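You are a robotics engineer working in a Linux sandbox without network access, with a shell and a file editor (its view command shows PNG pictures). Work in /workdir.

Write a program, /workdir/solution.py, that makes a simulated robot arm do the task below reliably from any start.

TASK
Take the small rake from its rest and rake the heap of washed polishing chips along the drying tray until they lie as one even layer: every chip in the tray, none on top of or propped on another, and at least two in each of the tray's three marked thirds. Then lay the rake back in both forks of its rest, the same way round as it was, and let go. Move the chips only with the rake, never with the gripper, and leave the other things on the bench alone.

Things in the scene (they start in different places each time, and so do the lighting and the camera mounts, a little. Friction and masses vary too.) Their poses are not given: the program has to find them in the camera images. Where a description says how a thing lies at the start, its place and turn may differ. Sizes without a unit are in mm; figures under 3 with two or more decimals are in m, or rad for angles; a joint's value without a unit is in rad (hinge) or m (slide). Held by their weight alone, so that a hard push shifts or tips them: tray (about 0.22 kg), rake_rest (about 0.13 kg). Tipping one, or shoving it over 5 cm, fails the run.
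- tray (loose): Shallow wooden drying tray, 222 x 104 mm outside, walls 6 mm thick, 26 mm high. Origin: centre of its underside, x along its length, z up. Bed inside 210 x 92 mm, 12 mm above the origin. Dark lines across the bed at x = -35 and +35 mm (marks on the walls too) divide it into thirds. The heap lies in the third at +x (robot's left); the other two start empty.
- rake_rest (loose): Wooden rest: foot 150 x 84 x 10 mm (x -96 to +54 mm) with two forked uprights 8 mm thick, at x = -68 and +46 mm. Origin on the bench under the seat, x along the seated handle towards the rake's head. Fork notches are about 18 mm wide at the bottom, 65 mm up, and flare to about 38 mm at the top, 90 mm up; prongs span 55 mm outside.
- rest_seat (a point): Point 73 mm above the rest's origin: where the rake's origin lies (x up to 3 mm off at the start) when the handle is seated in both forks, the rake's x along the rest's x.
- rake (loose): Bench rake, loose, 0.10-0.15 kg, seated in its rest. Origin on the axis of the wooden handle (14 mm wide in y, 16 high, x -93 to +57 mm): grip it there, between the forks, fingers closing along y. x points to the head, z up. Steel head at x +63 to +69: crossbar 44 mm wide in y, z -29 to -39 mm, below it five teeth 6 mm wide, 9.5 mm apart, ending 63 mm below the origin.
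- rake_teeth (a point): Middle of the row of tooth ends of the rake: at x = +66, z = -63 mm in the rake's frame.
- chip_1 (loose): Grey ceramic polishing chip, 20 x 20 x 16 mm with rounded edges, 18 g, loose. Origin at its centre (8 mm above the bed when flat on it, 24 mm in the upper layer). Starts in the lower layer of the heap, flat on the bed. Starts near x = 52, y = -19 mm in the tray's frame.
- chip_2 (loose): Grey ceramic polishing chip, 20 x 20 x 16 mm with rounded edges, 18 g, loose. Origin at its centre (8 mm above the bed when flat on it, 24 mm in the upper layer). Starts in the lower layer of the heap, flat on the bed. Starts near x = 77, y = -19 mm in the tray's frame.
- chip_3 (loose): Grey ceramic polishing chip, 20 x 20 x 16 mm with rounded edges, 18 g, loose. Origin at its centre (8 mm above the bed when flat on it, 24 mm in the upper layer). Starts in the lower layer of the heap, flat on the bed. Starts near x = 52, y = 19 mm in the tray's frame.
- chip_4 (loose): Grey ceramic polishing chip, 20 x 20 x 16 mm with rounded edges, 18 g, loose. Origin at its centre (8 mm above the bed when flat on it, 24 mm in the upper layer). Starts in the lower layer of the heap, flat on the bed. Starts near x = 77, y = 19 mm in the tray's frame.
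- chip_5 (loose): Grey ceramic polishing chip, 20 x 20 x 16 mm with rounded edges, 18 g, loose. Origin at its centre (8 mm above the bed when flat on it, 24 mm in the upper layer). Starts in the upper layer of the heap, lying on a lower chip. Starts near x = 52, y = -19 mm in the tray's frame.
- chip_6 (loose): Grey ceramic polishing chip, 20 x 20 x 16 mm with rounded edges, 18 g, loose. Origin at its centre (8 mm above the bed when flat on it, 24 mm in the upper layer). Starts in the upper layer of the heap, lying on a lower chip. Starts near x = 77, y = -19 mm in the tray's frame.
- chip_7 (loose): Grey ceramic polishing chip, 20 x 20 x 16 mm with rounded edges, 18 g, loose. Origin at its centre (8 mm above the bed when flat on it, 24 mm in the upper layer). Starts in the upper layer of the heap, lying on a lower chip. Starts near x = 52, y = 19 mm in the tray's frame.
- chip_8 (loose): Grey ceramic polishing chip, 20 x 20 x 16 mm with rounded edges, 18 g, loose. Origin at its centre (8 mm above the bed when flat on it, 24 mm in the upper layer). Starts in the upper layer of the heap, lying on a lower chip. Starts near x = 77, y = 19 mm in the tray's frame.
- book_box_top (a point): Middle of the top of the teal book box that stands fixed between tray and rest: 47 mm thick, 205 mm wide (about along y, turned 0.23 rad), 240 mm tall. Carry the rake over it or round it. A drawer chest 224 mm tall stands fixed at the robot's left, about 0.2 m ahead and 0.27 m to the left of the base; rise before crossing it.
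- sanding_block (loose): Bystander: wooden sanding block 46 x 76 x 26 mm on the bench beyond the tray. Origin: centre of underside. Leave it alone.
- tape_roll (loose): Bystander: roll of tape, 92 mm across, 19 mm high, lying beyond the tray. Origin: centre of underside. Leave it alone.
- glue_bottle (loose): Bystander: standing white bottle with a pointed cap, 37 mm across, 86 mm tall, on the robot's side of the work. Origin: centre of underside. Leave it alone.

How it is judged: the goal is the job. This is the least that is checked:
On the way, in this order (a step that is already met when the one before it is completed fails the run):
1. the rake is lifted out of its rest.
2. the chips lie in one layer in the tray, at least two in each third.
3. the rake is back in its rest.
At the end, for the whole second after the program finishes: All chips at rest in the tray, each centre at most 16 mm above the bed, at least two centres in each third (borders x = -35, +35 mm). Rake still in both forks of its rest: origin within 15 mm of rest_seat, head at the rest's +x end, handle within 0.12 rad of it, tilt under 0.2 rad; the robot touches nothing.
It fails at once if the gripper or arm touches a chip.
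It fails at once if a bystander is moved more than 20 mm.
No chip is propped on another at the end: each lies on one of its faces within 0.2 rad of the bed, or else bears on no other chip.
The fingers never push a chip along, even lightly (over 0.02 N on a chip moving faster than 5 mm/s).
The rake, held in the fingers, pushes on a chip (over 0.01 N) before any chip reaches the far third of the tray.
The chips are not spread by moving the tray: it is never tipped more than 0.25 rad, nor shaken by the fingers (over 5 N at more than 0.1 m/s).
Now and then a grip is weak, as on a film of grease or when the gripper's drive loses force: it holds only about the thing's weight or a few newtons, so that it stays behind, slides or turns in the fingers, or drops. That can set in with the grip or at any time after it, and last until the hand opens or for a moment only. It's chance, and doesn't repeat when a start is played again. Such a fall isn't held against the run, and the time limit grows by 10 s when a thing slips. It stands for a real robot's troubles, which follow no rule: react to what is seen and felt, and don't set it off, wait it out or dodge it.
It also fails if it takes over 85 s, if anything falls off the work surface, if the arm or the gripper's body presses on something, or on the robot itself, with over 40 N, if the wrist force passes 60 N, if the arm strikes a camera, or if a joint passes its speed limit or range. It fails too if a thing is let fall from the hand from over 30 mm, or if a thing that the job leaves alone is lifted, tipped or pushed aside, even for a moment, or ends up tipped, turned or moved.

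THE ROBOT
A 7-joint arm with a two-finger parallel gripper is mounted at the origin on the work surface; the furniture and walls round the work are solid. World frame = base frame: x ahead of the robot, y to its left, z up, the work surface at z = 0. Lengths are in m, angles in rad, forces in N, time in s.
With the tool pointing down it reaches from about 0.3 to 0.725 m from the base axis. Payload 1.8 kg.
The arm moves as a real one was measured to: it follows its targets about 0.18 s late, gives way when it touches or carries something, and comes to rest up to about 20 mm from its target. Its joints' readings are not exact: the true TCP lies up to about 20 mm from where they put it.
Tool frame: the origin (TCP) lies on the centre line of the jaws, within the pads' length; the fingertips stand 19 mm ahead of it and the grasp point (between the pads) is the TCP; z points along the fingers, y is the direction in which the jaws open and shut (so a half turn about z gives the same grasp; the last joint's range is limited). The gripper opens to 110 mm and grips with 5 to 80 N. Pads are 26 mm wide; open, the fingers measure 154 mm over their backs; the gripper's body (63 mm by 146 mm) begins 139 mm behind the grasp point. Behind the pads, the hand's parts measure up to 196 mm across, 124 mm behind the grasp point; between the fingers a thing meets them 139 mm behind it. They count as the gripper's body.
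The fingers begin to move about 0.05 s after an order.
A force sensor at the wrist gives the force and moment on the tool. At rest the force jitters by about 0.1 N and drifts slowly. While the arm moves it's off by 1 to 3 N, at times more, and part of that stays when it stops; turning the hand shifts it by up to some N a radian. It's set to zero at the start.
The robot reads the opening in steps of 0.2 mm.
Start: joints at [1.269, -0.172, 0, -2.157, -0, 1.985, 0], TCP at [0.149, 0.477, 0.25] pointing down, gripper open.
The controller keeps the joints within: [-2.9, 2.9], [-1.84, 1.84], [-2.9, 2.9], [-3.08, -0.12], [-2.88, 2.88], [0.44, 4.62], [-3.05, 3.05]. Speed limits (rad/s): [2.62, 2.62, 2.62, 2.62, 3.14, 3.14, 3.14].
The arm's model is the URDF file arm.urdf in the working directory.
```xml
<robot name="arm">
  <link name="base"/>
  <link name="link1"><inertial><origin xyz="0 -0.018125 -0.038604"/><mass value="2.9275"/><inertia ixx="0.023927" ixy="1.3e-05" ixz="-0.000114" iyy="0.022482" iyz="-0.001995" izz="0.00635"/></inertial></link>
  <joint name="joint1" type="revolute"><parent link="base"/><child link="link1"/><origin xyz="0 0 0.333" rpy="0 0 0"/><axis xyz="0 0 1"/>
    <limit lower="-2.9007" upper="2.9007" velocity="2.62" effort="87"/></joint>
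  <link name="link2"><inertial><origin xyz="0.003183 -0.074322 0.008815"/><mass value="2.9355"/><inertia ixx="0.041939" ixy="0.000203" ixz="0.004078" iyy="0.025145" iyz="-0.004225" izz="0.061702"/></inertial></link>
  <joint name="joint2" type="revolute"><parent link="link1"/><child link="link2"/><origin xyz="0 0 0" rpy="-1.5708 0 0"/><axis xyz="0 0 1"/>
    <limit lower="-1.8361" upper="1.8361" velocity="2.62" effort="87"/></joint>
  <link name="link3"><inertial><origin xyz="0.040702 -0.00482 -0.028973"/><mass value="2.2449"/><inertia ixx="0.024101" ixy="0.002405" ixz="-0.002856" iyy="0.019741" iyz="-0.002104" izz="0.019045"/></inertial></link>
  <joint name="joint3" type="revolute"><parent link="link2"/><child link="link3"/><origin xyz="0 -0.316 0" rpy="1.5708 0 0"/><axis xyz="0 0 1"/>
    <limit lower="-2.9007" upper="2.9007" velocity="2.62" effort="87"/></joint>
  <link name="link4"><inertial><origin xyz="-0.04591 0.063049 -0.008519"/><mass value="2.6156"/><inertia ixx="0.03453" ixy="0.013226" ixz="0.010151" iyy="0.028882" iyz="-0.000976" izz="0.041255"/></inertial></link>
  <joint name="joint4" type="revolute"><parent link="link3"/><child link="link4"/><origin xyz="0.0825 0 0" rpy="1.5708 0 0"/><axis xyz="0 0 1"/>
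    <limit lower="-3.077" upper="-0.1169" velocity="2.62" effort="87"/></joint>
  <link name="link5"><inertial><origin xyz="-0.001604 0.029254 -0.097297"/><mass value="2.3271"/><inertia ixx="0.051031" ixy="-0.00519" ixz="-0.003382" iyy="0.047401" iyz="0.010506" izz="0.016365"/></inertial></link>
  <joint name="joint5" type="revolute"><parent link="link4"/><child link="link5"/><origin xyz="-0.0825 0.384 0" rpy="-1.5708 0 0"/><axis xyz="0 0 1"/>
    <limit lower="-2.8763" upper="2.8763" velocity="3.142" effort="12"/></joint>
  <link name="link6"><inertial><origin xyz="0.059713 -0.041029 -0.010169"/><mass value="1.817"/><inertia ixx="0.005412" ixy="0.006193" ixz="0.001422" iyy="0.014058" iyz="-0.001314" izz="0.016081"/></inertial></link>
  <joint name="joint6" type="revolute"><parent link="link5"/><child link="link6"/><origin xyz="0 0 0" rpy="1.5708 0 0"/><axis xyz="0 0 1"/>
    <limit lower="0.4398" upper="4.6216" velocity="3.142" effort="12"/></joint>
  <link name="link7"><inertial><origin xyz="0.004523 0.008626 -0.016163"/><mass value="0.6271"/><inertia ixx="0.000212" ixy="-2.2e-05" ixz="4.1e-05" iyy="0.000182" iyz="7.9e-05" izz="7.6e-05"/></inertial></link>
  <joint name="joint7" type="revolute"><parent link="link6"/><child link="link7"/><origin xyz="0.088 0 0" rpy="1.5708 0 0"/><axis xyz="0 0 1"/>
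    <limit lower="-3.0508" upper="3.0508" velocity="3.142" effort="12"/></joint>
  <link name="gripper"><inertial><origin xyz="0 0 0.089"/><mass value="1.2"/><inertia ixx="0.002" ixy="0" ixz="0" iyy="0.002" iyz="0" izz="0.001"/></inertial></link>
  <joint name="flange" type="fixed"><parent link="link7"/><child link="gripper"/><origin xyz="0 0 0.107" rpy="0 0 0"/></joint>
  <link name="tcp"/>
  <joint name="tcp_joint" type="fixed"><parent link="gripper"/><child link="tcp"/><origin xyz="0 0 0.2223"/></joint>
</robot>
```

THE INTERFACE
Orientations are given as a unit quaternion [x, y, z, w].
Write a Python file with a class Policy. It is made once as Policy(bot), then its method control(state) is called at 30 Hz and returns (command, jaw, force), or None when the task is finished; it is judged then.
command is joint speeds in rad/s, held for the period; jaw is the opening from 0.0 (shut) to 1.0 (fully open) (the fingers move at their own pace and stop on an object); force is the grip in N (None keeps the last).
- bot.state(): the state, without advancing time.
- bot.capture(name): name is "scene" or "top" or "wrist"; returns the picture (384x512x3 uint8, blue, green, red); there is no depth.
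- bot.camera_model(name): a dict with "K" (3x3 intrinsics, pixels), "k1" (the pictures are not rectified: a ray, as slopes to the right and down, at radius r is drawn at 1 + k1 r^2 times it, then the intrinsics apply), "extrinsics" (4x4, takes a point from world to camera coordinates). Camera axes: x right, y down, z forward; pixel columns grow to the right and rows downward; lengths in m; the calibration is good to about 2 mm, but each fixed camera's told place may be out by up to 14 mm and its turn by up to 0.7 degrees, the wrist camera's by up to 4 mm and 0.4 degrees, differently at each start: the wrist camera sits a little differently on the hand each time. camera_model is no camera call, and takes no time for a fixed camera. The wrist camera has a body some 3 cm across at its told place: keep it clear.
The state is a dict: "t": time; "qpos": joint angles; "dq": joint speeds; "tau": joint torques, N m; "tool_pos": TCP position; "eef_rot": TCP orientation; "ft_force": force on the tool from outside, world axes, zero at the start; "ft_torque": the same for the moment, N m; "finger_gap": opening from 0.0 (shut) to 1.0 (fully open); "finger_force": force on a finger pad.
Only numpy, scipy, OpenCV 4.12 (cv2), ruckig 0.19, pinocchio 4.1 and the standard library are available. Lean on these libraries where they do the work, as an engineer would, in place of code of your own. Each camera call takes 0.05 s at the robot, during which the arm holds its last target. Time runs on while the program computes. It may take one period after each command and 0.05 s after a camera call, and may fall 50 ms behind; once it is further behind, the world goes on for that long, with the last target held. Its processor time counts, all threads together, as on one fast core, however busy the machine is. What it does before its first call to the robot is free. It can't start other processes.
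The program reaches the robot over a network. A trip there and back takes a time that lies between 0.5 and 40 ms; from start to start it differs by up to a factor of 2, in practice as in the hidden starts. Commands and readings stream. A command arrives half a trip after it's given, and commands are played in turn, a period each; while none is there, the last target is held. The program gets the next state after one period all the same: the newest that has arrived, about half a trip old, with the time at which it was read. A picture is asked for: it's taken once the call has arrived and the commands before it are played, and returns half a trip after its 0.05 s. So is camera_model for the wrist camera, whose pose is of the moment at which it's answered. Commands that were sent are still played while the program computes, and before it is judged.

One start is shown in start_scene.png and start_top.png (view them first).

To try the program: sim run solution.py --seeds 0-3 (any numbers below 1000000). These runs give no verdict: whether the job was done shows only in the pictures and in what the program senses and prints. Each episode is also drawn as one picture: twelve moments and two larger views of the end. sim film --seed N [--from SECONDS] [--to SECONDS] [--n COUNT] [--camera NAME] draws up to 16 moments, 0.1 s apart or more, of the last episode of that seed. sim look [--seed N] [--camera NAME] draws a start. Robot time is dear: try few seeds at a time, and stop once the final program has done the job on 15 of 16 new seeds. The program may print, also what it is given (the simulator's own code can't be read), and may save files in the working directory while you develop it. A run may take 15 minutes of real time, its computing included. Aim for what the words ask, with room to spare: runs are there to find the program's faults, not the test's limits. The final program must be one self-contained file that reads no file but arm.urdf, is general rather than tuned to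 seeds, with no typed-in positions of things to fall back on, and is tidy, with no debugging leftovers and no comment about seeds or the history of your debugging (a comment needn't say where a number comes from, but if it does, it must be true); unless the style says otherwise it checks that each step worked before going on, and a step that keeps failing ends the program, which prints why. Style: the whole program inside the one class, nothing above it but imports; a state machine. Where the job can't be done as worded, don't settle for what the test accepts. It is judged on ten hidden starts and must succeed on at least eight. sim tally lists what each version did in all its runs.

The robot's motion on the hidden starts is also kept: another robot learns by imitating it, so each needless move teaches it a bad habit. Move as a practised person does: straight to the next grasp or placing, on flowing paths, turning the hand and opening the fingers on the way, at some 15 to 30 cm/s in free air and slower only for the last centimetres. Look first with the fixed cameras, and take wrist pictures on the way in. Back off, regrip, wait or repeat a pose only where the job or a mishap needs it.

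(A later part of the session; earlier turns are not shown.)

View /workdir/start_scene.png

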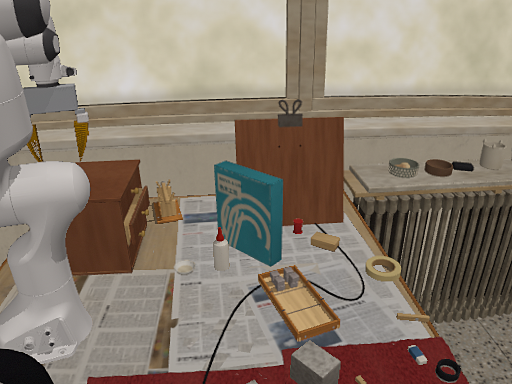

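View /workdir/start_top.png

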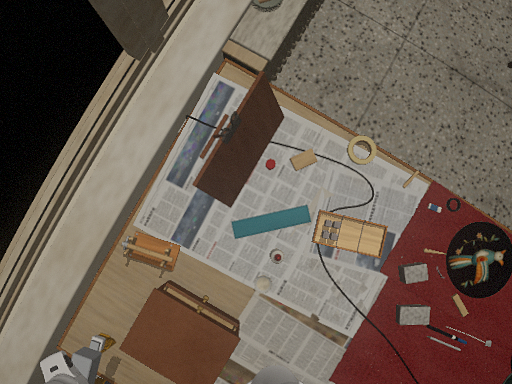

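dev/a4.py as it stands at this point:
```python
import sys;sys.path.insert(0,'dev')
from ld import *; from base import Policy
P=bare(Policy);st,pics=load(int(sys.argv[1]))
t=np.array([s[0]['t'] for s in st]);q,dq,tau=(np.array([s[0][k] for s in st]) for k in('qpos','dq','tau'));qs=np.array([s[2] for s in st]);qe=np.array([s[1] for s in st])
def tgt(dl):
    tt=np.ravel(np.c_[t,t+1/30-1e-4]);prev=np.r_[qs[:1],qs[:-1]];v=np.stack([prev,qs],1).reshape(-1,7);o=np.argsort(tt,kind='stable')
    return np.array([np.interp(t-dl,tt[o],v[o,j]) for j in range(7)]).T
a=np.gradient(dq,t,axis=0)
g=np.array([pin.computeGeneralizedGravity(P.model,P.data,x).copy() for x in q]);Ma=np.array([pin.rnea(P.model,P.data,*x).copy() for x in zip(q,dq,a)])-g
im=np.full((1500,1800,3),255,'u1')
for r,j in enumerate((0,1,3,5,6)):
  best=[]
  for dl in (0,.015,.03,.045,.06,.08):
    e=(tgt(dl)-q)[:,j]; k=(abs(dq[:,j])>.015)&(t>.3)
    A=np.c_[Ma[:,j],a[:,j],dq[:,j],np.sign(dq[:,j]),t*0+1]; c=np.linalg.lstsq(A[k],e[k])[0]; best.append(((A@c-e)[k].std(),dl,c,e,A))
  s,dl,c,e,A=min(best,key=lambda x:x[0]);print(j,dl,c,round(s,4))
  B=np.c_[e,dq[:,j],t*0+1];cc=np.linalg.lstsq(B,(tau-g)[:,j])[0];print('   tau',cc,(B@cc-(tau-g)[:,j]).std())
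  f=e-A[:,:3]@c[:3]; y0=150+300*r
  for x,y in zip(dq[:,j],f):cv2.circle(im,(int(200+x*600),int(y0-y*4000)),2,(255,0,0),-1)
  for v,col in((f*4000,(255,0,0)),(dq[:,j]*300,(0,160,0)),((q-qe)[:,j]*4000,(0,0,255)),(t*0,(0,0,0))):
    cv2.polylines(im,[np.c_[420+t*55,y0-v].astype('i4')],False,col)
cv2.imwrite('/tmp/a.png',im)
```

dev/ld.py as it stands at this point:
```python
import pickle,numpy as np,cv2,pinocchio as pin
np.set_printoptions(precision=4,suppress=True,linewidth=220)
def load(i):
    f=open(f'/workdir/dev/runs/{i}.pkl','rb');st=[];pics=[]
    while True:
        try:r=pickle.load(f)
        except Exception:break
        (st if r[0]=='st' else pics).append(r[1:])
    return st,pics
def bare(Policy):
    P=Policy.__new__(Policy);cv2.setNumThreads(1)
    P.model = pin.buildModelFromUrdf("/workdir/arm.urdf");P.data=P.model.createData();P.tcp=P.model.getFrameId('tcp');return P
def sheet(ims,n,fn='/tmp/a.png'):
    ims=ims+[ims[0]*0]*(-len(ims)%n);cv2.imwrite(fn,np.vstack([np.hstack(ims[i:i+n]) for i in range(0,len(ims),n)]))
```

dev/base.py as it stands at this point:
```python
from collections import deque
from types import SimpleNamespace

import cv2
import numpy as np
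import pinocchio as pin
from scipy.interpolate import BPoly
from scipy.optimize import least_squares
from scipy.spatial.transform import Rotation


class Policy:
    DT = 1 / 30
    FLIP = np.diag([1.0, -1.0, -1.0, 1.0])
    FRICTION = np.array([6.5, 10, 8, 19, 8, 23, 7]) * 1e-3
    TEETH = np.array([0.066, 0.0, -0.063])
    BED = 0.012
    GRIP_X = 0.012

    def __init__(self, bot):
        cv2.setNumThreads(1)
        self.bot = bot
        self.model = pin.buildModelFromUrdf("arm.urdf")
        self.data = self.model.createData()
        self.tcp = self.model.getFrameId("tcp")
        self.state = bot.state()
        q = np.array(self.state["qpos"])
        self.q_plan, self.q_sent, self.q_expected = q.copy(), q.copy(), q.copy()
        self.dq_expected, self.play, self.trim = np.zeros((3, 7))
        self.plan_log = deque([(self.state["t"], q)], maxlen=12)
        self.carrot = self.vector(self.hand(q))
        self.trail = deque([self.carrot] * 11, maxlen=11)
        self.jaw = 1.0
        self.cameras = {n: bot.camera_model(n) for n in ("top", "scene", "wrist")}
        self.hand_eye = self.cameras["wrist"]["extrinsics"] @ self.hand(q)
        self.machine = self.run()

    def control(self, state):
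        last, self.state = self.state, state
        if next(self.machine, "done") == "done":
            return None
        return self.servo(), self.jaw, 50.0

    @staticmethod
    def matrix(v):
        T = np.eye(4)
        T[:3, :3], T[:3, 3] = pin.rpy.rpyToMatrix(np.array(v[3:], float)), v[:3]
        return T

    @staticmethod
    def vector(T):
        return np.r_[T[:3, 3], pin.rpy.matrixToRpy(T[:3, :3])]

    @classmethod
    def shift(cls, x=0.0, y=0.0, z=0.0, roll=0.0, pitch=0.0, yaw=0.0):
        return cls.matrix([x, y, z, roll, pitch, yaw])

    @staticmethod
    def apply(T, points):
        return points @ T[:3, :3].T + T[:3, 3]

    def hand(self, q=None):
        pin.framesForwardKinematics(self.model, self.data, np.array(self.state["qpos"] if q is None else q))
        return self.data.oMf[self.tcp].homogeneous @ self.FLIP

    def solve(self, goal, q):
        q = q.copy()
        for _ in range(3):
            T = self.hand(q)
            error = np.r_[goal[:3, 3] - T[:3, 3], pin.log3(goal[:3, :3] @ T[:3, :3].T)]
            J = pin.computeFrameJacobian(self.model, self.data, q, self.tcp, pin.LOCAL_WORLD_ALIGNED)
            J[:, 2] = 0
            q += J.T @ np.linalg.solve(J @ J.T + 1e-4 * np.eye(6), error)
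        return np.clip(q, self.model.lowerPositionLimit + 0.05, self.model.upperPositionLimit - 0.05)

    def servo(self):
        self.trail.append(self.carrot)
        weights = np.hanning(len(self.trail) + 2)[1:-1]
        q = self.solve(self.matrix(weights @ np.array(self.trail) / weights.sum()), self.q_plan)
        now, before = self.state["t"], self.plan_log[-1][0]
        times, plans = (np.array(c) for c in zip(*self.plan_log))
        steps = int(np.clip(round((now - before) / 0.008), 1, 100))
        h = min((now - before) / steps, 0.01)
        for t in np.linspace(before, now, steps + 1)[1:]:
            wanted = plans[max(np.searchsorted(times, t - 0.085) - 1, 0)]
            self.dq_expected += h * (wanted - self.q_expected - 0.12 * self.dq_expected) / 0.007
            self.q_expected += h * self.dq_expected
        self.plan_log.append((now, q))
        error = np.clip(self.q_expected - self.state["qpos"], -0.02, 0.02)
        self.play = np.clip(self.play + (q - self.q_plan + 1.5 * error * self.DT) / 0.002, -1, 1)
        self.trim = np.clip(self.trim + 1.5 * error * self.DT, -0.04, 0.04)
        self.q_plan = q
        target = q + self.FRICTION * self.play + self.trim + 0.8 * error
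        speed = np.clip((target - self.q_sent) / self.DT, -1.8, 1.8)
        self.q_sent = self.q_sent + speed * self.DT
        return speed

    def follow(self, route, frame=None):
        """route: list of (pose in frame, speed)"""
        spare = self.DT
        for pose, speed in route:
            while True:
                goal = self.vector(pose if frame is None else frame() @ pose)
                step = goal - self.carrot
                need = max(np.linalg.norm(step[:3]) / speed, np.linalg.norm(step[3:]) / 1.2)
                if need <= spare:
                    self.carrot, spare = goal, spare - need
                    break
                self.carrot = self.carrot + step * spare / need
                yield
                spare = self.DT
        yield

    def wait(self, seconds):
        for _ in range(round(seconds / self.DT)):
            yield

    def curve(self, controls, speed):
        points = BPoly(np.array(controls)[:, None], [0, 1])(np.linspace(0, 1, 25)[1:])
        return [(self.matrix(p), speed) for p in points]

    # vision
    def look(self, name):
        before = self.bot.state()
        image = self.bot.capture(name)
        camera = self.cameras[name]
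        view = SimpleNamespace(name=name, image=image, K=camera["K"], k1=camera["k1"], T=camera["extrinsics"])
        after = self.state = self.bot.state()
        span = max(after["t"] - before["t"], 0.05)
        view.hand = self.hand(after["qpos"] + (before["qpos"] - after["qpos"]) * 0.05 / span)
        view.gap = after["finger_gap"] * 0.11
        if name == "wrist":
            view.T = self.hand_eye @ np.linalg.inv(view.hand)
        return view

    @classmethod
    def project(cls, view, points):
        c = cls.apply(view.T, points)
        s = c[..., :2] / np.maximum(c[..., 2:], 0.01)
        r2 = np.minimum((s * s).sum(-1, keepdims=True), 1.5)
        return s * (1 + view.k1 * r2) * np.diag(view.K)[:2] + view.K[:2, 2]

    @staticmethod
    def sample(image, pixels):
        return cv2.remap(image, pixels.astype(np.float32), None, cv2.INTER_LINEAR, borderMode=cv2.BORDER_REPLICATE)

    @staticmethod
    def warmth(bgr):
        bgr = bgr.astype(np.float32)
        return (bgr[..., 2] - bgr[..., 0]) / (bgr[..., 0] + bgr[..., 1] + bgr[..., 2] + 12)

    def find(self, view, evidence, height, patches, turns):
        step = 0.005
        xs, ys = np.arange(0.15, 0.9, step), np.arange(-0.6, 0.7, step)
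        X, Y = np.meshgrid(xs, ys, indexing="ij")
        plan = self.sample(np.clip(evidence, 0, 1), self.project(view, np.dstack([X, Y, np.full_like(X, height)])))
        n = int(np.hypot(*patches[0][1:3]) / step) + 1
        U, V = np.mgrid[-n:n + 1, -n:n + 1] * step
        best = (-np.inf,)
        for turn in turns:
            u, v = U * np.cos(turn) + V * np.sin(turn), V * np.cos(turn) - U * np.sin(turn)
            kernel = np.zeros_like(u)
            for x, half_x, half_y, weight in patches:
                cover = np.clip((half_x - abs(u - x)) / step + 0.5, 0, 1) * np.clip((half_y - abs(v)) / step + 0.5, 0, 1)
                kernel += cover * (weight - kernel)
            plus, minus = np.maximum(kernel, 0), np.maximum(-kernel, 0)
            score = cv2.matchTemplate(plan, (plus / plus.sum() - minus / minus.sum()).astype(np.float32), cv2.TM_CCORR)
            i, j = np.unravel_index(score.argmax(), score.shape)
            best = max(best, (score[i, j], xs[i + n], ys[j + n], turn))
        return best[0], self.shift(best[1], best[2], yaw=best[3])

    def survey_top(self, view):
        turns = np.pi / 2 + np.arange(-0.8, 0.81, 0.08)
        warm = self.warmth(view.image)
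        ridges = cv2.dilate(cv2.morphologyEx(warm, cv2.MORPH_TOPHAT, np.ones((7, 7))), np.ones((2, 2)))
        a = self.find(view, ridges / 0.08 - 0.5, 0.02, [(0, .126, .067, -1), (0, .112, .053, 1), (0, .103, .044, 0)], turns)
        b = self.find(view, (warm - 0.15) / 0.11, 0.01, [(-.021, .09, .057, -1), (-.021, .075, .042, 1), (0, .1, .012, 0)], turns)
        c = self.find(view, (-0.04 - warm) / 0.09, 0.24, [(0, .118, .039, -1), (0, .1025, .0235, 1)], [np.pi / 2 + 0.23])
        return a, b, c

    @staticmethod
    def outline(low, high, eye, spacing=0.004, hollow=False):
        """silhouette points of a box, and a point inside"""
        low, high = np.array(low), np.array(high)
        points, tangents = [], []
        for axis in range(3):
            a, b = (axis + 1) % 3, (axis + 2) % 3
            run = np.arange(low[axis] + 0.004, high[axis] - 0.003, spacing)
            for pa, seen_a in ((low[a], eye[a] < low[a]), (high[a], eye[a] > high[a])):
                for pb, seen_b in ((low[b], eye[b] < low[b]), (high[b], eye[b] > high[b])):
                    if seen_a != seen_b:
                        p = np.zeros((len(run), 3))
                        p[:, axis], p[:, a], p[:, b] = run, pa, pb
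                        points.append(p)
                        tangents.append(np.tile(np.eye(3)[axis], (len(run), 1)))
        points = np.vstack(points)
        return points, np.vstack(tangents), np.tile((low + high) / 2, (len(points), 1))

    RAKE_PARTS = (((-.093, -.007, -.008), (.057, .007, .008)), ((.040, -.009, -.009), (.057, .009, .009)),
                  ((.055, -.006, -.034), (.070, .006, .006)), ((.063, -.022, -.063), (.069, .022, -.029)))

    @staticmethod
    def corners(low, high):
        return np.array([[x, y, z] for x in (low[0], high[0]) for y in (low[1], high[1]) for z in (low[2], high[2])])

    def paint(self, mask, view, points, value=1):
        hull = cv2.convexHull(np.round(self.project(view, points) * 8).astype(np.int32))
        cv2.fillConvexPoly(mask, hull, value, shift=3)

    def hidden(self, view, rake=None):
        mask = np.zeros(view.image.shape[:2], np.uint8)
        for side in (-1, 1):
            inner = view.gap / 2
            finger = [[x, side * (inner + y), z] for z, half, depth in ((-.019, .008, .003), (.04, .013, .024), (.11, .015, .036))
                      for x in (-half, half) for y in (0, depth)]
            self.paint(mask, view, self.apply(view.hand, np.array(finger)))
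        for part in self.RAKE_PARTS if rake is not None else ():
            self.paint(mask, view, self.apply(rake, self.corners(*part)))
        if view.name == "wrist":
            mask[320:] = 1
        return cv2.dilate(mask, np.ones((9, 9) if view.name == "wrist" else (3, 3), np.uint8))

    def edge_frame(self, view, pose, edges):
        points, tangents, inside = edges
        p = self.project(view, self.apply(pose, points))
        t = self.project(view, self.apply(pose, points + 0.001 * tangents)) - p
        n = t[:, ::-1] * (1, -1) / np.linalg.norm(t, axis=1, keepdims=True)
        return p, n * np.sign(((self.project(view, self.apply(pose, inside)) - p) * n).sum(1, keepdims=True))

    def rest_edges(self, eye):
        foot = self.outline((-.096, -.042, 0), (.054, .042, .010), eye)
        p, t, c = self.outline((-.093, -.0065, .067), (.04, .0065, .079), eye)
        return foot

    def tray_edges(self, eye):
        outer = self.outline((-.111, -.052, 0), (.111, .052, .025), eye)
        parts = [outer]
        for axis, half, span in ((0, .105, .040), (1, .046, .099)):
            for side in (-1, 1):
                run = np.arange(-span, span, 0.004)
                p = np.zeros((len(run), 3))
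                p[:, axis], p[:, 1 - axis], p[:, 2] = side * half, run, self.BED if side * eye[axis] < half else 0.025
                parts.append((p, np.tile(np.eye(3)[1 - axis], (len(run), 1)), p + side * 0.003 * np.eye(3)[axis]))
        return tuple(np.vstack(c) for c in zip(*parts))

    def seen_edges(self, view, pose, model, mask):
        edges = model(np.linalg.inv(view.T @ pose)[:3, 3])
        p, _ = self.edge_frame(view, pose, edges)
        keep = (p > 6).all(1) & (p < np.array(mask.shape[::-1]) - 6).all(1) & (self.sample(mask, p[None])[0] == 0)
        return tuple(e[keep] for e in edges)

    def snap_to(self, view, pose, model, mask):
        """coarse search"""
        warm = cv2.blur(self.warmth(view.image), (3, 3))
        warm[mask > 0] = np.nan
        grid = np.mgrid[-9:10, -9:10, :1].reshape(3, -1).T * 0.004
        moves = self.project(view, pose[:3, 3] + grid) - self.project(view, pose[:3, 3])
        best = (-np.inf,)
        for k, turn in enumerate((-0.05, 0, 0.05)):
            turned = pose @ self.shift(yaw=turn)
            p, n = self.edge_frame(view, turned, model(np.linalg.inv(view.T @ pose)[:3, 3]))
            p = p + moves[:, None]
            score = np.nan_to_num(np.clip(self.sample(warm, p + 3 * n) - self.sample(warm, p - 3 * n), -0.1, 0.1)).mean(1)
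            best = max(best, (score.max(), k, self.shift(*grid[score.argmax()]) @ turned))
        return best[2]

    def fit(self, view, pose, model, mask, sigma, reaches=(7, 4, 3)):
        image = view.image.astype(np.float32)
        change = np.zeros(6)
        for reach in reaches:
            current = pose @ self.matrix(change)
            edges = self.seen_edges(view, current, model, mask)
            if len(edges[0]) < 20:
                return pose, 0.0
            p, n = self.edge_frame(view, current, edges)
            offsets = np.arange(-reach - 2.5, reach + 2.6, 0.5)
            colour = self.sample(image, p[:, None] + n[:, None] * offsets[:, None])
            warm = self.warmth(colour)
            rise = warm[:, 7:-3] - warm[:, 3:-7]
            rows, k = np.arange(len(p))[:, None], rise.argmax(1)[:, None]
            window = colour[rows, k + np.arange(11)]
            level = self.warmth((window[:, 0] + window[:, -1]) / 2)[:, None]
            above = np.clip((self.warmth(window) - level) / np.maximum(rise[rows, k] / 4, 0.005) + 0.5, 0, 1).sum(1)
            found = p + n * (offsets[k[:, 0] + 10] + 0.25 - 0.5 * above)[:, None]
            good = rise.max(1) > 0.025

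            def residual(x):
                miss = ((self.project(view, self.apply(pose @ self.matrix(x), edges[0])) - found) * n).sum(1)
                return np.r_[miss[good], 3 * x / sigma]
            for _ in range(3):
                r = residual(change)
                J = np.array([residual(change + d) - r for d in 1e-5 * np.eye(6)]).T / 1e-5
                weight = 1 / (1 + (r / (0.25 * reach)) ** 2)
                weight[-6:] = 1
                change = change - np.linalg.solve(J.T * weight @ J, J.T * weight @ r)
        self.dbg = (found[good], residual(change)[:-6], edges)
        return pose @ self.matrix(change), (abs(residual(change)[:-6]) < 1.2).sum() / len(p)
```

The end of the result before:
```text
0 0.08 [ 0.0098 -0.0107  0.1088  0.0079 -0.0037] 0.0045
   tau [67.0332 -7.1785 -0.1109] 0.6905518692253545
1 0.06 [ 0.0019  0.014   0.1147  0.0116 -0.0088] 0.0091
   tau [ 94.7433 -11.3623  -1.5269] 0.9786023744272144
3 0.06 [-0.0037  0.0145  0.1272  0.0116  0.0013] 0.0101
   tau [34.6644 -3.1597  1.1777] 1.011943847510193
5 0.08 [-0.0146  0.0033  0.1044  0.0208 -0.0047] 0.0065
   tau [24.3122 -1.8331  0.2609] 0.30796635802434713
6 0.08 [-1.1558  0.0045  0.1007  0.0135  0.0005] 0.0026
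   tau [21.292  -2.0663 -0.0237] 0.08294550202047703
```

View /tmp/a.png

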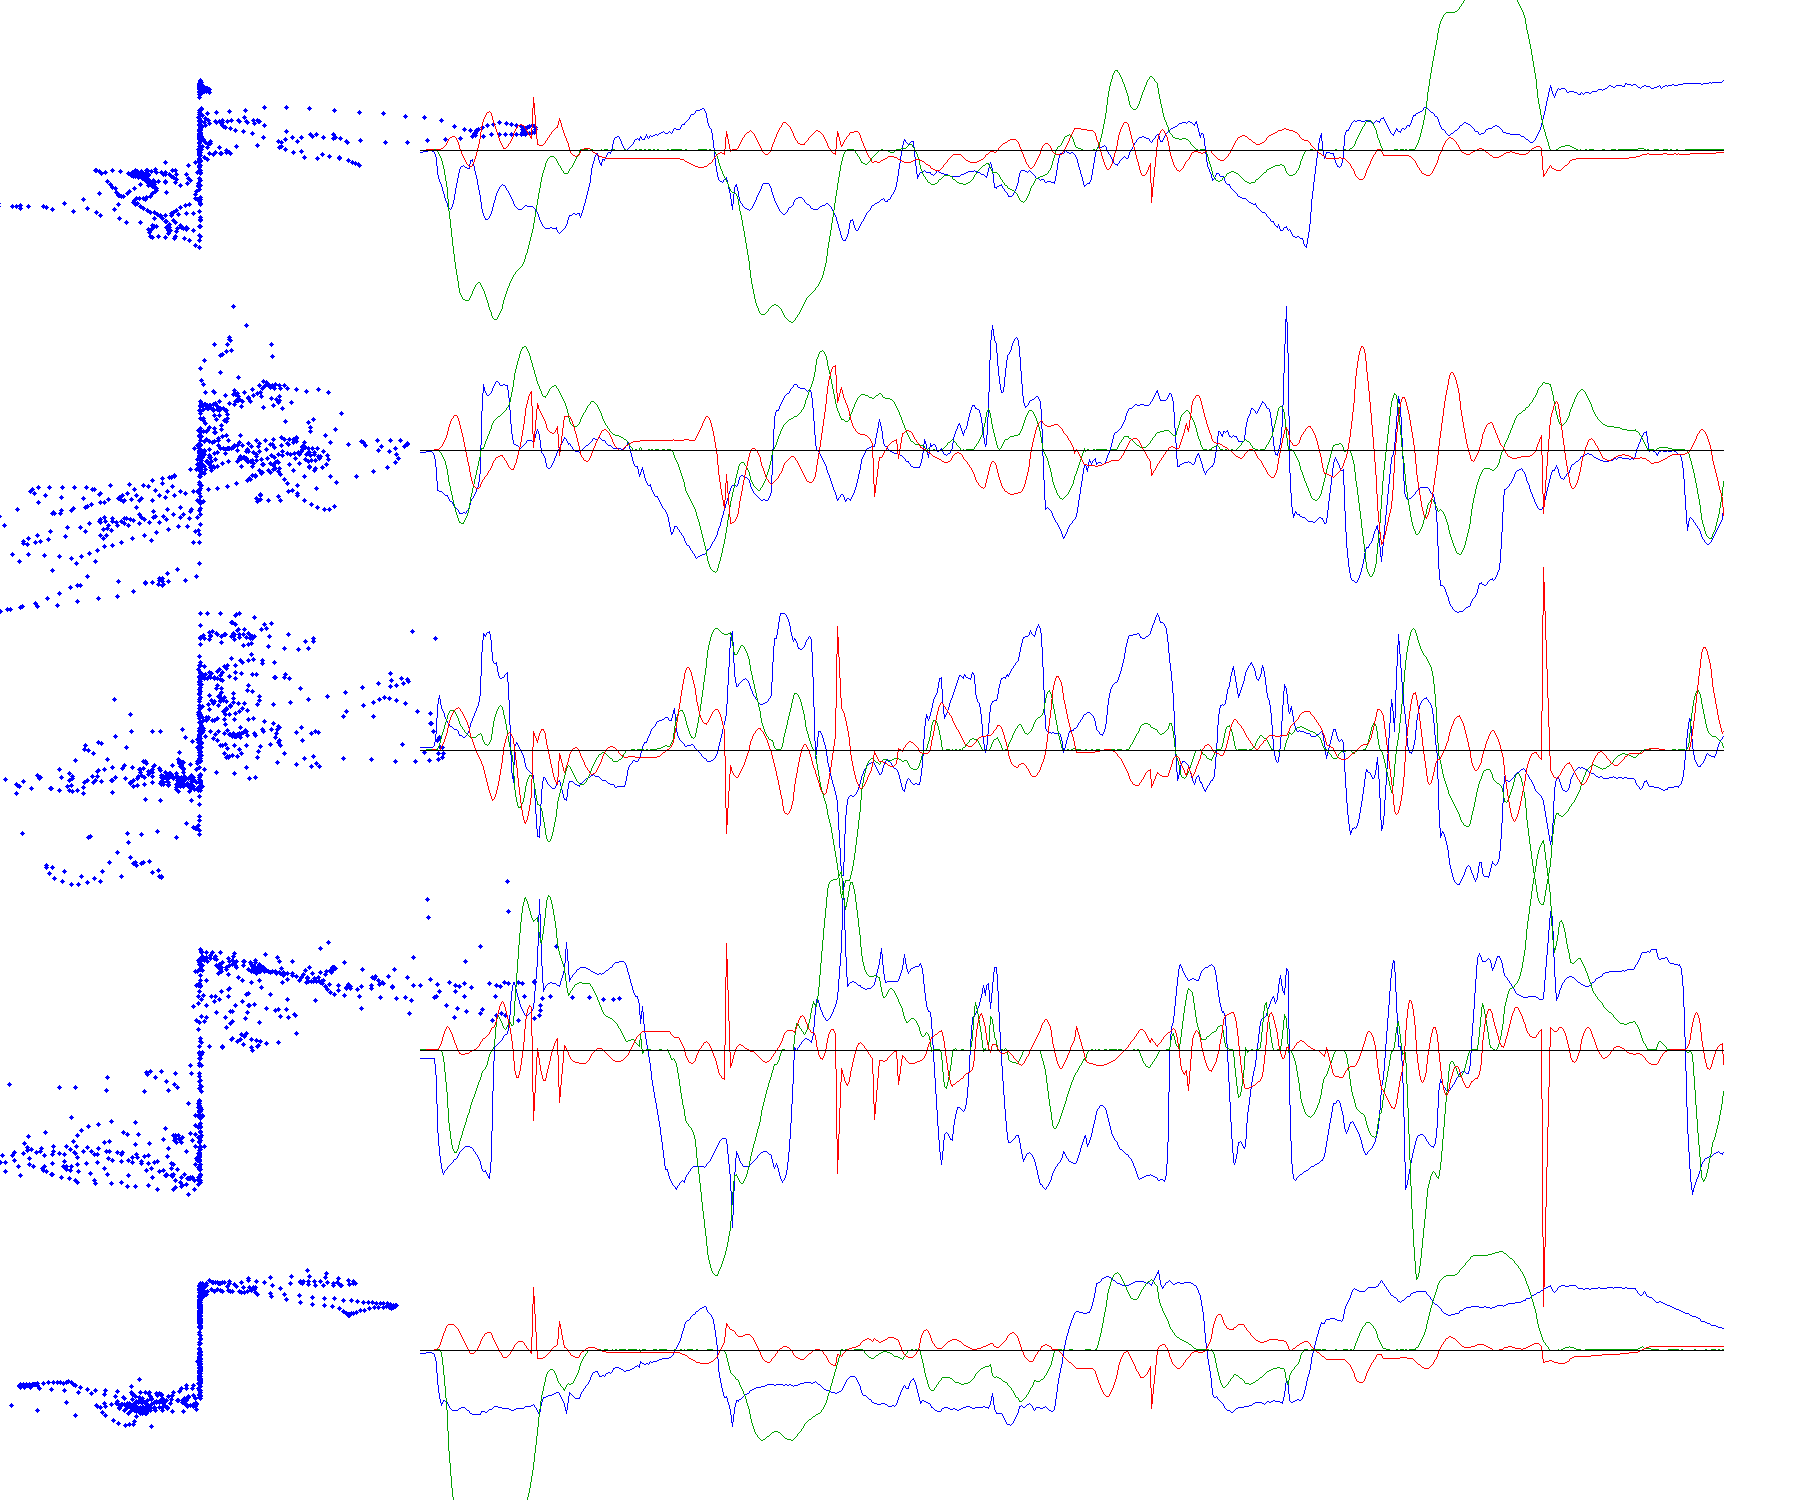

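```bash
cd /workdir; cat >> dev/a4.py <<'E'
for fr in ('gripper','tcp'):
 Js=np.array([pin.computeFrameJacobian(P.model,P.data,x,P.model.getFrameId(fr),pin.LOCAL_WORLD_ALIGNED).copy() for x in q])
 Jl=np.einsum('nki,nkj->nij',Js[:,:3],Js[:,:3]);Jr=np.einsum('nki,nkj->nij',Js[:,3:],Js[:,3:]);I=np.eye(7)
 for dl in (0.02,.03,.045,.06,.08,.1):
  e=tgt(dl)-q; mv=lambda M,x:np.einsum('nij,nj->ni',M,x)[...,None]
  A=np.concatenate([e[:,:,None]*I,mv(Jl,e),mv(Jr,e),-dq[:,:,None]*I,-mv(Jl,dq),-mv(Jr,dq),I+0*e[:,:,None]],2)[10:].reshape(-1,25);b=(tau-g)[10:].ravel()
  c=np.linalg.lstsq(A,b)[0];print(fr,dl,c.round(1),(A@c-b).std().round(3))
for j in range(7):
    k=abs(dq[:,j])>.01;A=np.c_[np.sign(dq[:,j]),dq[:,j],a[:,j],t*0+1][k];b=(tau-g-Ma)[k,j]
    if k.sum()>5:c=np.linalg.lstsq(A,b)[0];print(j,c,(A@c-b).std())
E
python dev/a4.py 0 | tail -19
```

```text
   tau [21.292  -2.0663 -0.0237] 0.08294550202047703
gripper 0.02 [ 37.9  33.5  57.   13.4  59.9  21.4  17.  217.8   2.5   7.2   5.7  -6.9   2.8   0.8   2.4   2.6  28.8  -0.6  -0.1  -1.4  -0.1   0.9   0.1   0.2  -0. ] 0.363
gripper 0.03 [ 38.7  33.6  56.1  15.1  56.8  22.7  16.7 243.2   4.    6.9   5.9  -5.1   3.2   0.3   2.5   2.4  30.4  -0.2  -0.1  -1.3  -0.1   0.8   0.1   0.2  -0. ] 0.319
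gripper 0.045 [ 39.5  33.5  54.1  18.   50.5  24.2  15.5 286.    7.1   6.3   6.2  -2.5   4.   -0.4   2.5   2.1  32.5   0.4  -0.1  -1.2  -0.    0.7   0.1   0.1  -0. ] 0.251
gripper 0.06 [ 40.   33.1  51.6  21.4  42.9  25.1  13.3 336.8  10.8   5.7   6.5   0.6   4.9  -1.1   2.4   1.6  34.3   1.1  -0.   -1.1  -0.    0.6   0.    0.1  -0. ] 0.174
gripper 0.08 [ 39.9  33.4  48.3  25.7  32.9  24.9   9.7 406.8  15.6   4.7   7.3   4.6   5.9  -1.7   2.    1.1  34.6   1.9   0.   -0.9   0.    0.4   0.    0.1  -0. ] 0.142
gripper 0.1 [ 38.   37.4  47.8  27.2  30.6  24.5   8.2 460.7  16.8   3.5   8.5   8.7   6.3  -1.4   1.4   0.7  31.1   2.1   0.   -0.7   0.    0.3  -0.    0.1  -0. ] 0.267
tcp 0.02 [ 39.4  50.4  69.5   8.1  44.8  19.7  21.6 179.2  -5.9   8.    8.3  -1.4   1.2  -5.7   2.4   3.2  22.3  -2.    0.   -1.4   0.    0.9   0.    0.1  -0. ] 0.397
tcp 0.03 [ 39.2  52.3  69.5   8.5  44.4  21.   22.5 200.3  -5.9   7.6   8.6   0.2   1.4  -6.2   2.5   3.1  23.9  -1.8   0.   -1.3   0.1   0.8   0.    0.1  -0. ] 0.364
tcp 0.045 [ 38.2  55.3  69.1   9.4  42.6  22.7  23.4 235.7  -5.3   6.7   8.9   2.5   1.7  -6.9   2.7   3.   26.   -1.4   0.1  -1.2   0.1   0.8   0.1   0.1  -0. ] 0.318
tcp 0.06 [ 36.2  58.7  68.5  10.2  41.2  23.9  24.1 276.6  -4.9   5.8   9.2   5.    2.   -7.4   2.7   2.7  27.8  -1.    0.1  -1.1   0.1   0.7   0.1   0.1  -0. ] 0.28
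tcp 0.08 [ 32.6  64.5  68.4  10.8  40.5  24.5  24.9 329.8  -4.8   4.4   9.8   8.2   2.4  -7.3   2.4   2.4  28.3  -0.5   0.2  -0.9   0.2   0.6   0.1   0.1  -0. ] 0.286
tcp 0.1 [ 27.5  72.9  71.    9.5  46.4  24.9  27.7 364.   -7.6   3.2  10.6  11.4   2.5  -5.5   2.    2.1  25.   -0.4   0.2  -0.8   0.3   0.5   0.1   0.1  -0. ] 0.377
0 [ 0.8216 -0.584   0.0803 -0.2635] 0.23772390558456868
1 [ 1.2275 -0.8204 -0.0936 -2.3144] 0.6426736068882622
2 [ 0.8805 -3.4298  0.0873  0.0778] 0.22142639276477388
3 [ 0.6611 -0.1714 -0.0226  1.296 ] 0.4866290986243403
5 [0.7157 0.0474 0.0463 0.1401] 0.11835402264297512
6 [ 0.3333 -0.0263  0.0359 -0.0005] 0.013639436545893795
```

```bash
cd /workdir; cat >> dev/a4.py <<'E'
print()
Js=np.array([pin.computeFrameJacobian(P.model,P.data,x,P.model.getFrameId('gripper'),pin.LOCAL_WORLD_ALIGNED).copy() for x in q])
K=np.diag([40,30,50,25,35,25,10])+np.einsum('nki,k,nkj->nij',Js,[400]*3+[15]*3,Js);D=np.diag([4,6,5,5,3,2,1])+np.einsum('nki,k,nkj->nij',Js,[37]*3+[2]*3,Js)
for dl in (.065,.07,.075,.08,.085):
    u=np.einsum('nij,nj->ni',K,tgt(dl)-q)-np.einsum('nij,nj->ni',D,dq);print(dl,(tau-g-u)[10:].mean(0),(tau-g-u)[10:].std(0))
u=np.einsum('nij,nj->ni',K,tgt(.075)-q)-np.einsum('nij,nj->ni',D,dq)-Ma
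im=np.full((1500,1800,3),255,'u1')
for r,j in enumerate((0,1,3,5,6)):
    k=(abs(dq[:,j])>.01)&((t<10)|(t>16.2));A=np.c_[np.sign(dq[:,j]),dq[:,j],a[:,j],t*0+1,(t>4.5)&(t<22.3)][k];c=np.linalg.lstsq(A,u[k,j])[0];print(j,c,(A@c-u[k,j]).std())
    y0=150+300*r
    for x,y in zip(dq[:,j],u[:,j]):cv2.circle(im,(int(200+x*600),int(y0-y*60)),2,(255,0,0),-1)
    for v,col in((u[:,j]*60,(255,0,0)),(dq[:,j]*300,(0,160,0)),(t*0,(0,0,0))):
        cv2.polylines(im,[np.c_[420+t*55,y0-v].astype('i4')],False,col)
cv2.imwrite('/tmp/a.png',im)
E
python dev/a4.py 0 | tail -10
```

View /tmp/a.png

```text
0.065 [ 0.0663 -0.9279  0.0368  0.4595  0.0131  0.0766  0.0073] [0.4872 0.423  0.1709 0.3779 0.0346 0.1116 0.0524]
0.07 [ 0.0472 -0.9255  0.0228  0.4586  0.0112  0.0778  0.0036] [0.3174 0.3094 0.067  0.2896 0.0233 0.0908 0.0407]
0.075 [ 0.0277 -0.9241  0.0083  0.4584  0.0092  0.0789 -0.0002] [0.1558 0.2421 0.1249 0.238  0.0275 0.0769 0.0305]
0.08 [ 0.0081 -0.9226 -0.0061  0.4582  0.0072  0.0801 -0.004 ] [0.1074 0.2632 0.2517 0.2498 0.043  0.0759 0.0246]
0.085 [-0.0116 -0.9209 -0.0206  0.4577  0.0052  0.0812 -0.0079] [0.2495 0.3539 0.3842 0.3139 0.0618 0.0882 0.026 ]
0 [ 0.8343  0.1319  0.0313  0.0514 -0.2905] 0.1359334094931557
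1 [ 1.0878 -0.3265 -0.0206 -0.8906 -0.7115] 0.2897103317542417
3 [ 0.7793 -0.1566  0.0122  0.4641  0.5891] 0.3153200721715939
5 [ 0.6869  0.2596  0.037  -0.017   0.125 ] 0.10576480522365658
6 [ 0.3412  0.108   0.0326  0.0251 -0.0195] 0.012674389388638942
```

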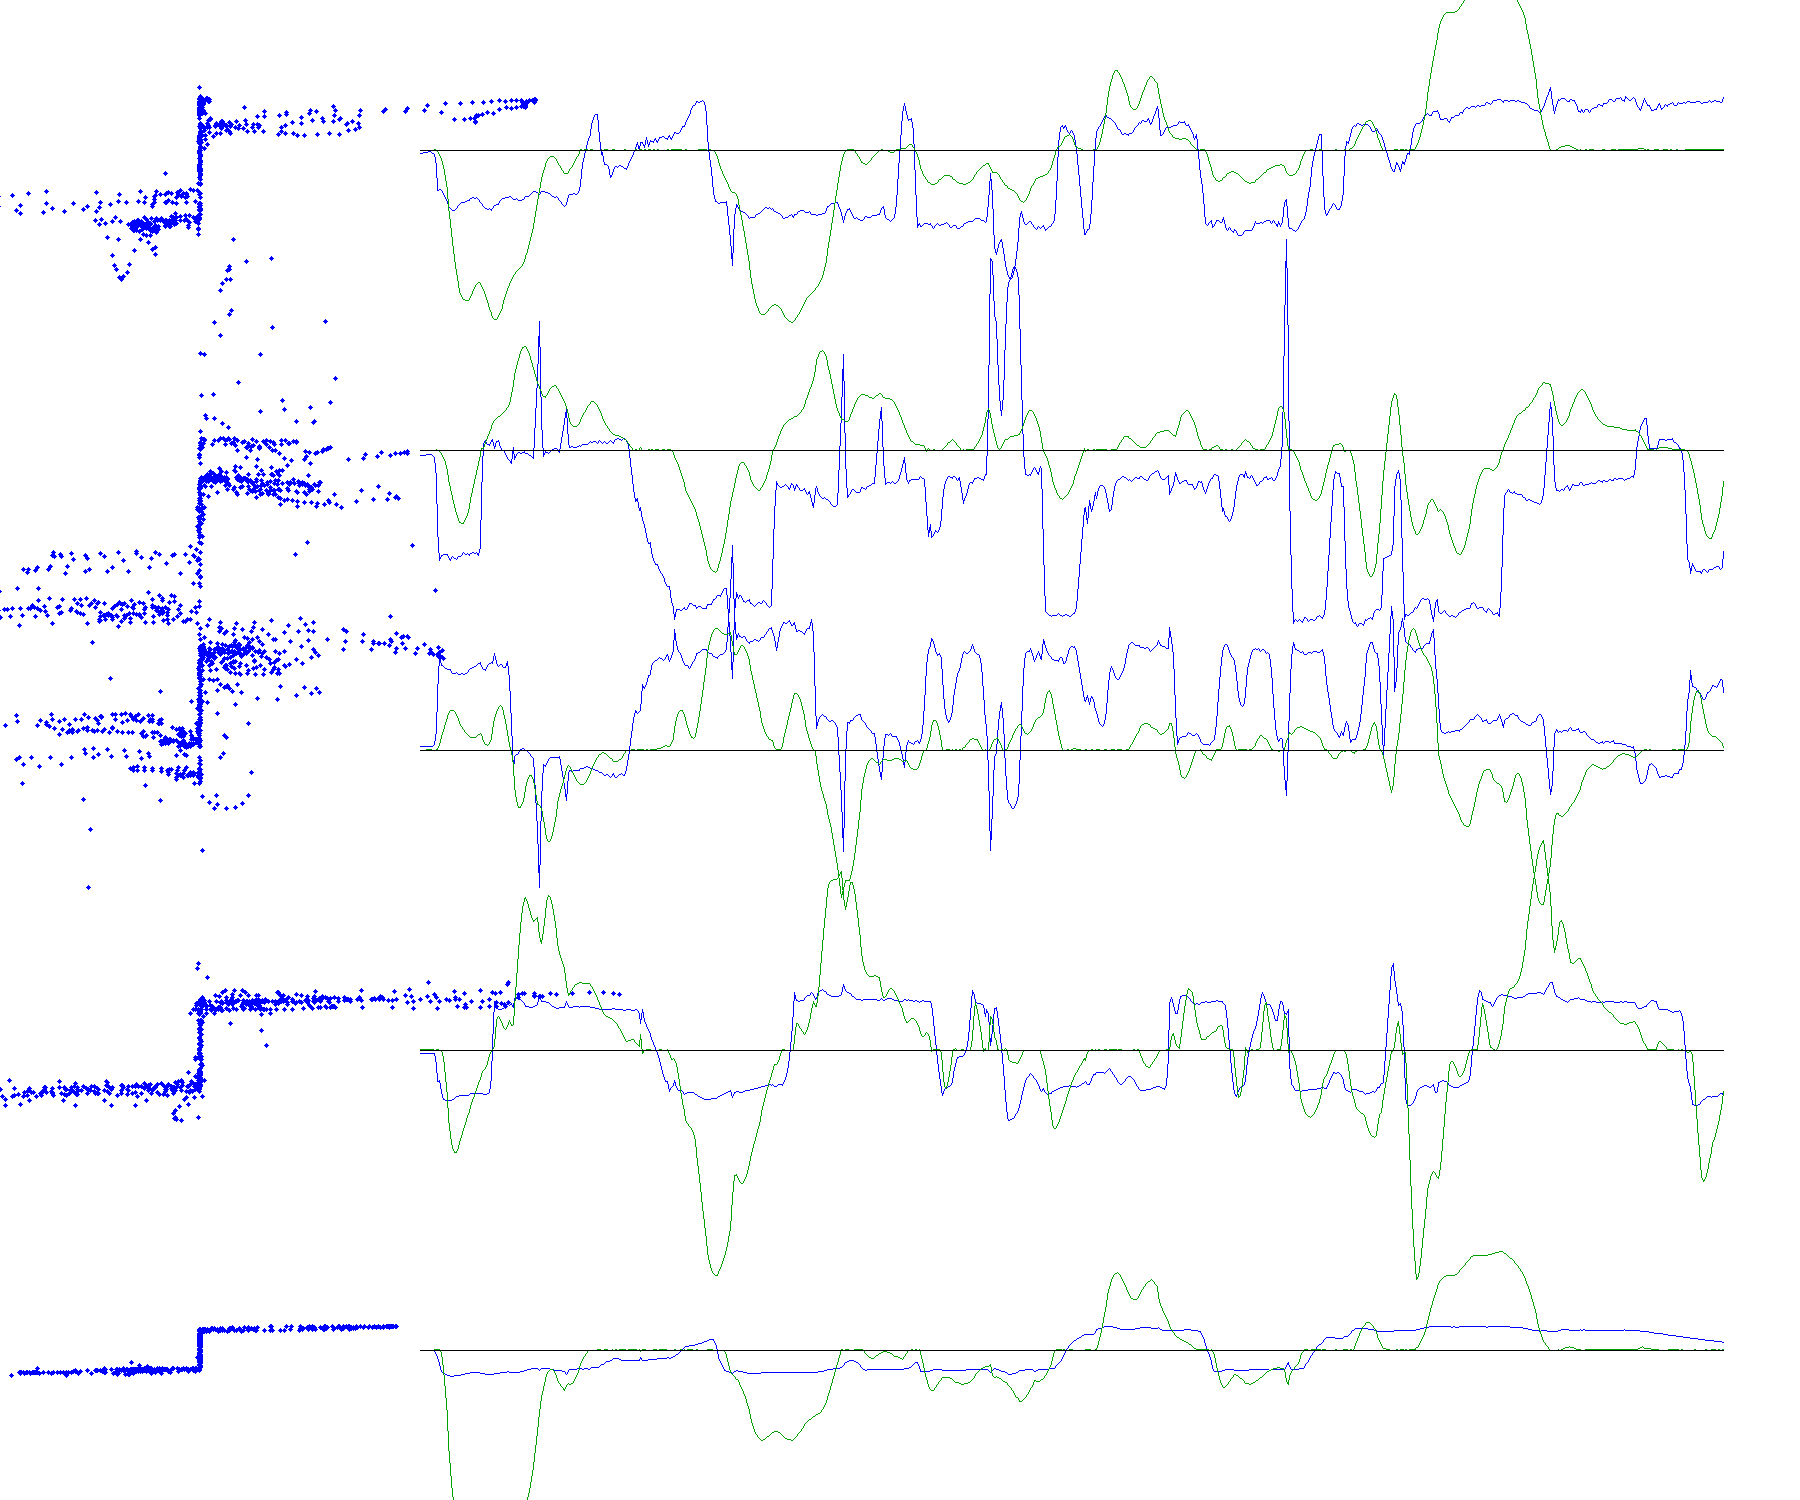

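```bash
cd /workdir; python - <<'E'
s=open('dev/base.py').read()
s=s.replace("    FRICTION = np.array([6.5, 10, 8, 19, 8, 23, 7]) * 1e-3\n",'''    JOINT_STIFFNESS = np.diag([40.0, 30, 50, 25, 35, 25, 10])
    JOINT_DAMPING = np.diag([4.0, 6, 5, 5, 3, 2, 1])
    FLANGE_STIFFNESS = np.diag([400.0] * 3 + [15] * 3)
    FLANGE_DAMPING = np.diag([37.0] * 3 + [2] * 3)
    FRICTION = np.array([0.8, 1.05, 0.75, 0.75, 0.6, 0.66, 0.33])
    DELAY = 0.077
    G = (0.6, 1.5, 2.0, 0.001)
''')
s=s.replace("self.q_plan, self.q_sent, self.q_expected = q.copy(), q.copy(), q.copy()","self.q_plan, self.q_sent, self.q_expected, self.q_ref = q.copy(), q.copy(), q.copy(), q.copy()\n        self.held = None")
s=s.replace("self.dq_expected, self.play","self.dq_ref, self.play")
a=s.index("        now, before = self.state"); b=s.index("        speed = np.clip((target")
s=s[:a]+'''        now, before = self.state["t"], self.q_ref
        overrun = np.clip(now + self.DT - self.plan_log[-1][0] - self.DT, 0, 1)
        self.advance(self.q_plan, overrun)
        if overrun > 0.001:
            self.plan_log.append((now, self.q_ref))
        self.q_plan = q
        self.advance(q, self.DT)
        self.plan_log.append((now + self.DT, self.q_ref))
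        times, refs = zip(*self.plan_log)
        self.q_expected = np.array([np.interp(now - self.DELAY, times, joint) for joint in np.transpose(refs)])
        error = np.clip(self.q_expected - self.state["qpos"], -0.02, 0.02)
        J = pin.computeFrameJacobian(self.model, self.data, self.q_ref, self.model.getFrameId("gripper"), pin.LOCAL_WORLD_ALIGNED)
        stiffness = self.JOINT_STIFFNESS + J.T @ self.FLANGE_STIFFNESS @ J
        damping = self.JOINT_DAMPING + J.T @ self.FLANGE_DAMPING @ J
        inertia = pin.crba(self.model, self.data, self.q_ref) + 0.03 * np.eye(7)
        ddq = (q - self.q_ref - 0.12 * self.dq_ref) / 0.007
        kp, ki, ke, eps = self.G
        self.play = np.clip(self.play + (self.dq_ref + ke * error) * self.DT / eps, -1, 1)
        self.trim = np.clip(self.trim + ki * stiffness @ error * self.DT, -2 * self.FRICTION, 2 * self.FRICTION)
        load = 1.0 + (1.2 if self.held is not None else 0.0)
        torque = inertia @ ddq + damping @ self.dq_ref + self.FRICTION * self.play + load * J[2] + self.trim
        target = self.q_ref + np.linalg.solve(stiffness, torque) + kp * error
'''+s[b:]
s=s.replace("    def servo(self):",'''    def advance(self, q, seconds):
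        steps = int(np.ceil(seconds / 0.005))
        for _ in range(steps):
            self.dq_ref = self.dq_ref + seconds / steps * (q - self.q_ref - 0.12 * self.dq_ref) / 0.007
            self.q_ref = self.q_ref + seconds / steps * self.dq_ref

    def servo(self):''').replace("now + self.DT - self.plan_log[-1][0] - self.DT","now - self.plan_log[-1][0]").replace('now, before = self.state["t"], self.q_ref','now = self.state["t"]')
open('dev/base.py','w').write(s)
E
cat > dev/tune2.py <<'E'
import sys,itertools;sys.path.insert(0,'dev')
from ld import *; from base import Policy
from multiprocessing import Pool
st,pics=load(0);T=[s[0]['t'] for s in st]
class Bot:
    def state(s):return dict(t=0.,qpos=st[0][0]['qpos'].copy())
    def camera_model(s,n):return dict(extrinsics=np.eye(4))
class Pol(Policy):
    def run(s):return None
def run(G,fs,delay,load):
    P=Pol(Bot());P.G=G;m=P.model;d=m.createData();q=P.q_sent.copy();v=np.zeros(7);tt=[0];tg=[q.copy()];E=[];f=fs*np.array([.83,1.09,.85,.8,.7,.69,.34])
    for k in range(1,520):
        P.state=dict(t=T[k],qpos=q.copy());P.carrot=st[k][3];P.held=1 if T[k]>4.5 else None;old=P.q_sent;P.servo();tt+=[T[k]+1e-6,T[k]+1/30-1e-4];tg+=[old,P.q_sent]
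        if 2.9<T[k]<4.6 or 8.6<T[k]<11.5 or 14<T[k]<16.3:E.append((P.hand(q)-P.hand(P.q_expected))[:3,3]*1e3)
        J=pin.computeFrameJacobian(m,d,q,m.getFrameId('gripper'),pin.LOCAL_WORLD_ALIGNED);K=P.JOINT_STIFFNESS+J.T@P.FLANGE_STIFFNESS@J;D=P.JOINT_DAMPING+J.T@P.FLANGE_DAMPING@J;M=pin.crba(m,d,q)+.03*np.eye(7)
        n=max(int((T[k+1]-T[k])/.008),1);h=(T[k+1]-T[k])/n;A=np.array(tg[-16:]);tl=tt[-16:]
        for i in range(n):
            u=np.array([np.interp(T[k]+(i+.5)*h-delay,tl,A[:,j]) for j in range(7)]);H=M+h*D;b=M@v+h*(K@(u-q)-(load+1.25*(T[k]>4.5))*J[2])
            for it in range(4):
                for j in range(7):
                    r=b[j]-H[j]@v+H[j,j]*v[j];v[j]=np.sign(r)*max(abs(r)-h*f[j],0)/H[j,j]
            q=q+h*v
    return np.linalg.norm(E,axis=1)
def job(G):
    r=[run(G,*c) for c in((1,.077,1.6),(.75,.09,0),(1.25,.07,2.2))];return np.mean([np.sqrt((x**2).mean()) for x in r]).round(2),G,[(round(float(x.mean()),1),round(float(x.max()),1)) for x in r]
with Pool(4) as p:
    for r in sorted(p.map(job,list(itertools.product((.3,.8,1.3),(1,2.5),(0,1,3),(.0005,.002)))))[:14]:print(r)
E
OMP_NUM_THREADS=1 python dev/tune2.py
```

```text
(np.float64(1.69), (0.8, 1, 0, 0.0005), [(1.3, 3.8), (1.8, 4.4), (1.5, 4.9)])
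(np.float64(1.71), (0.8, 1, 1, 0.0005), [(1.2, 3.8), (1.9, 4.2), (1.4, 4.9)])
(np.float64(1.8), (0.8, 1, 3, 0.0005), [(1.2, 3.8), (2.2, 4.7), (1.4, 4.9)])
(np.float64(1.84), (0.3, 2.5, 3, 0.0005), [(1.2, 4.6), (1.9, 5.3), (1.5, 5.9)])
(np.float64(1.87), (0.8, 1, 3, 0.002), [(1.5, 4.4), (1.9, 4.8), (1.5, 5.2)])
(np.float64(1.88), (0.3, 1, 3, 0.0005), [(1.5, 4.5), (1.8, 4.5), (1.7, 5.8)])
(np.float64(1.89), (0.3, 2.5, 1, 0.0005), [(1.3, 4.6), (2.0, 5.1), (1.5, 5.9)])
(np.float64(1.93), (0.3, 2.5, 0, 0.0005), [(1.3, 4.6), (2.1, 5.7), (1.5, 5.9)])
(np.float64(1.96), (0.3, 1, 1, 0.0005), [(1.5, 4.5), (2.0, 4.7), (1.7, 5.8)])
(np.float64(1.98), (0.3, 1, 0, 0.0005), [(1.5, 4.5), (2.0, 5.0), (1.8, 5.9)])
(np.float64(1.98), (0.8, 1, 1, 0.002), [(1.6, 4.4), (2.2, 5.2), (1.6, 5.2)])
(np.float64(2.02), (0.8, 2.5, 0, 0.0005), [(1.4, 3.9), (2.5, 5.3), (1.5, 5.2)])
(np.float64(2.04), (0.3, 2.5, 3, 0.002), [(1.5, 5.1), (2.1, 5.9), (1.6, 6.1)])
(np.float64(2.11), (0.8, 1, 0, 0.002), [(1.7, 4.5), (2.4, 5.8), (1.7, 5.2)])
```

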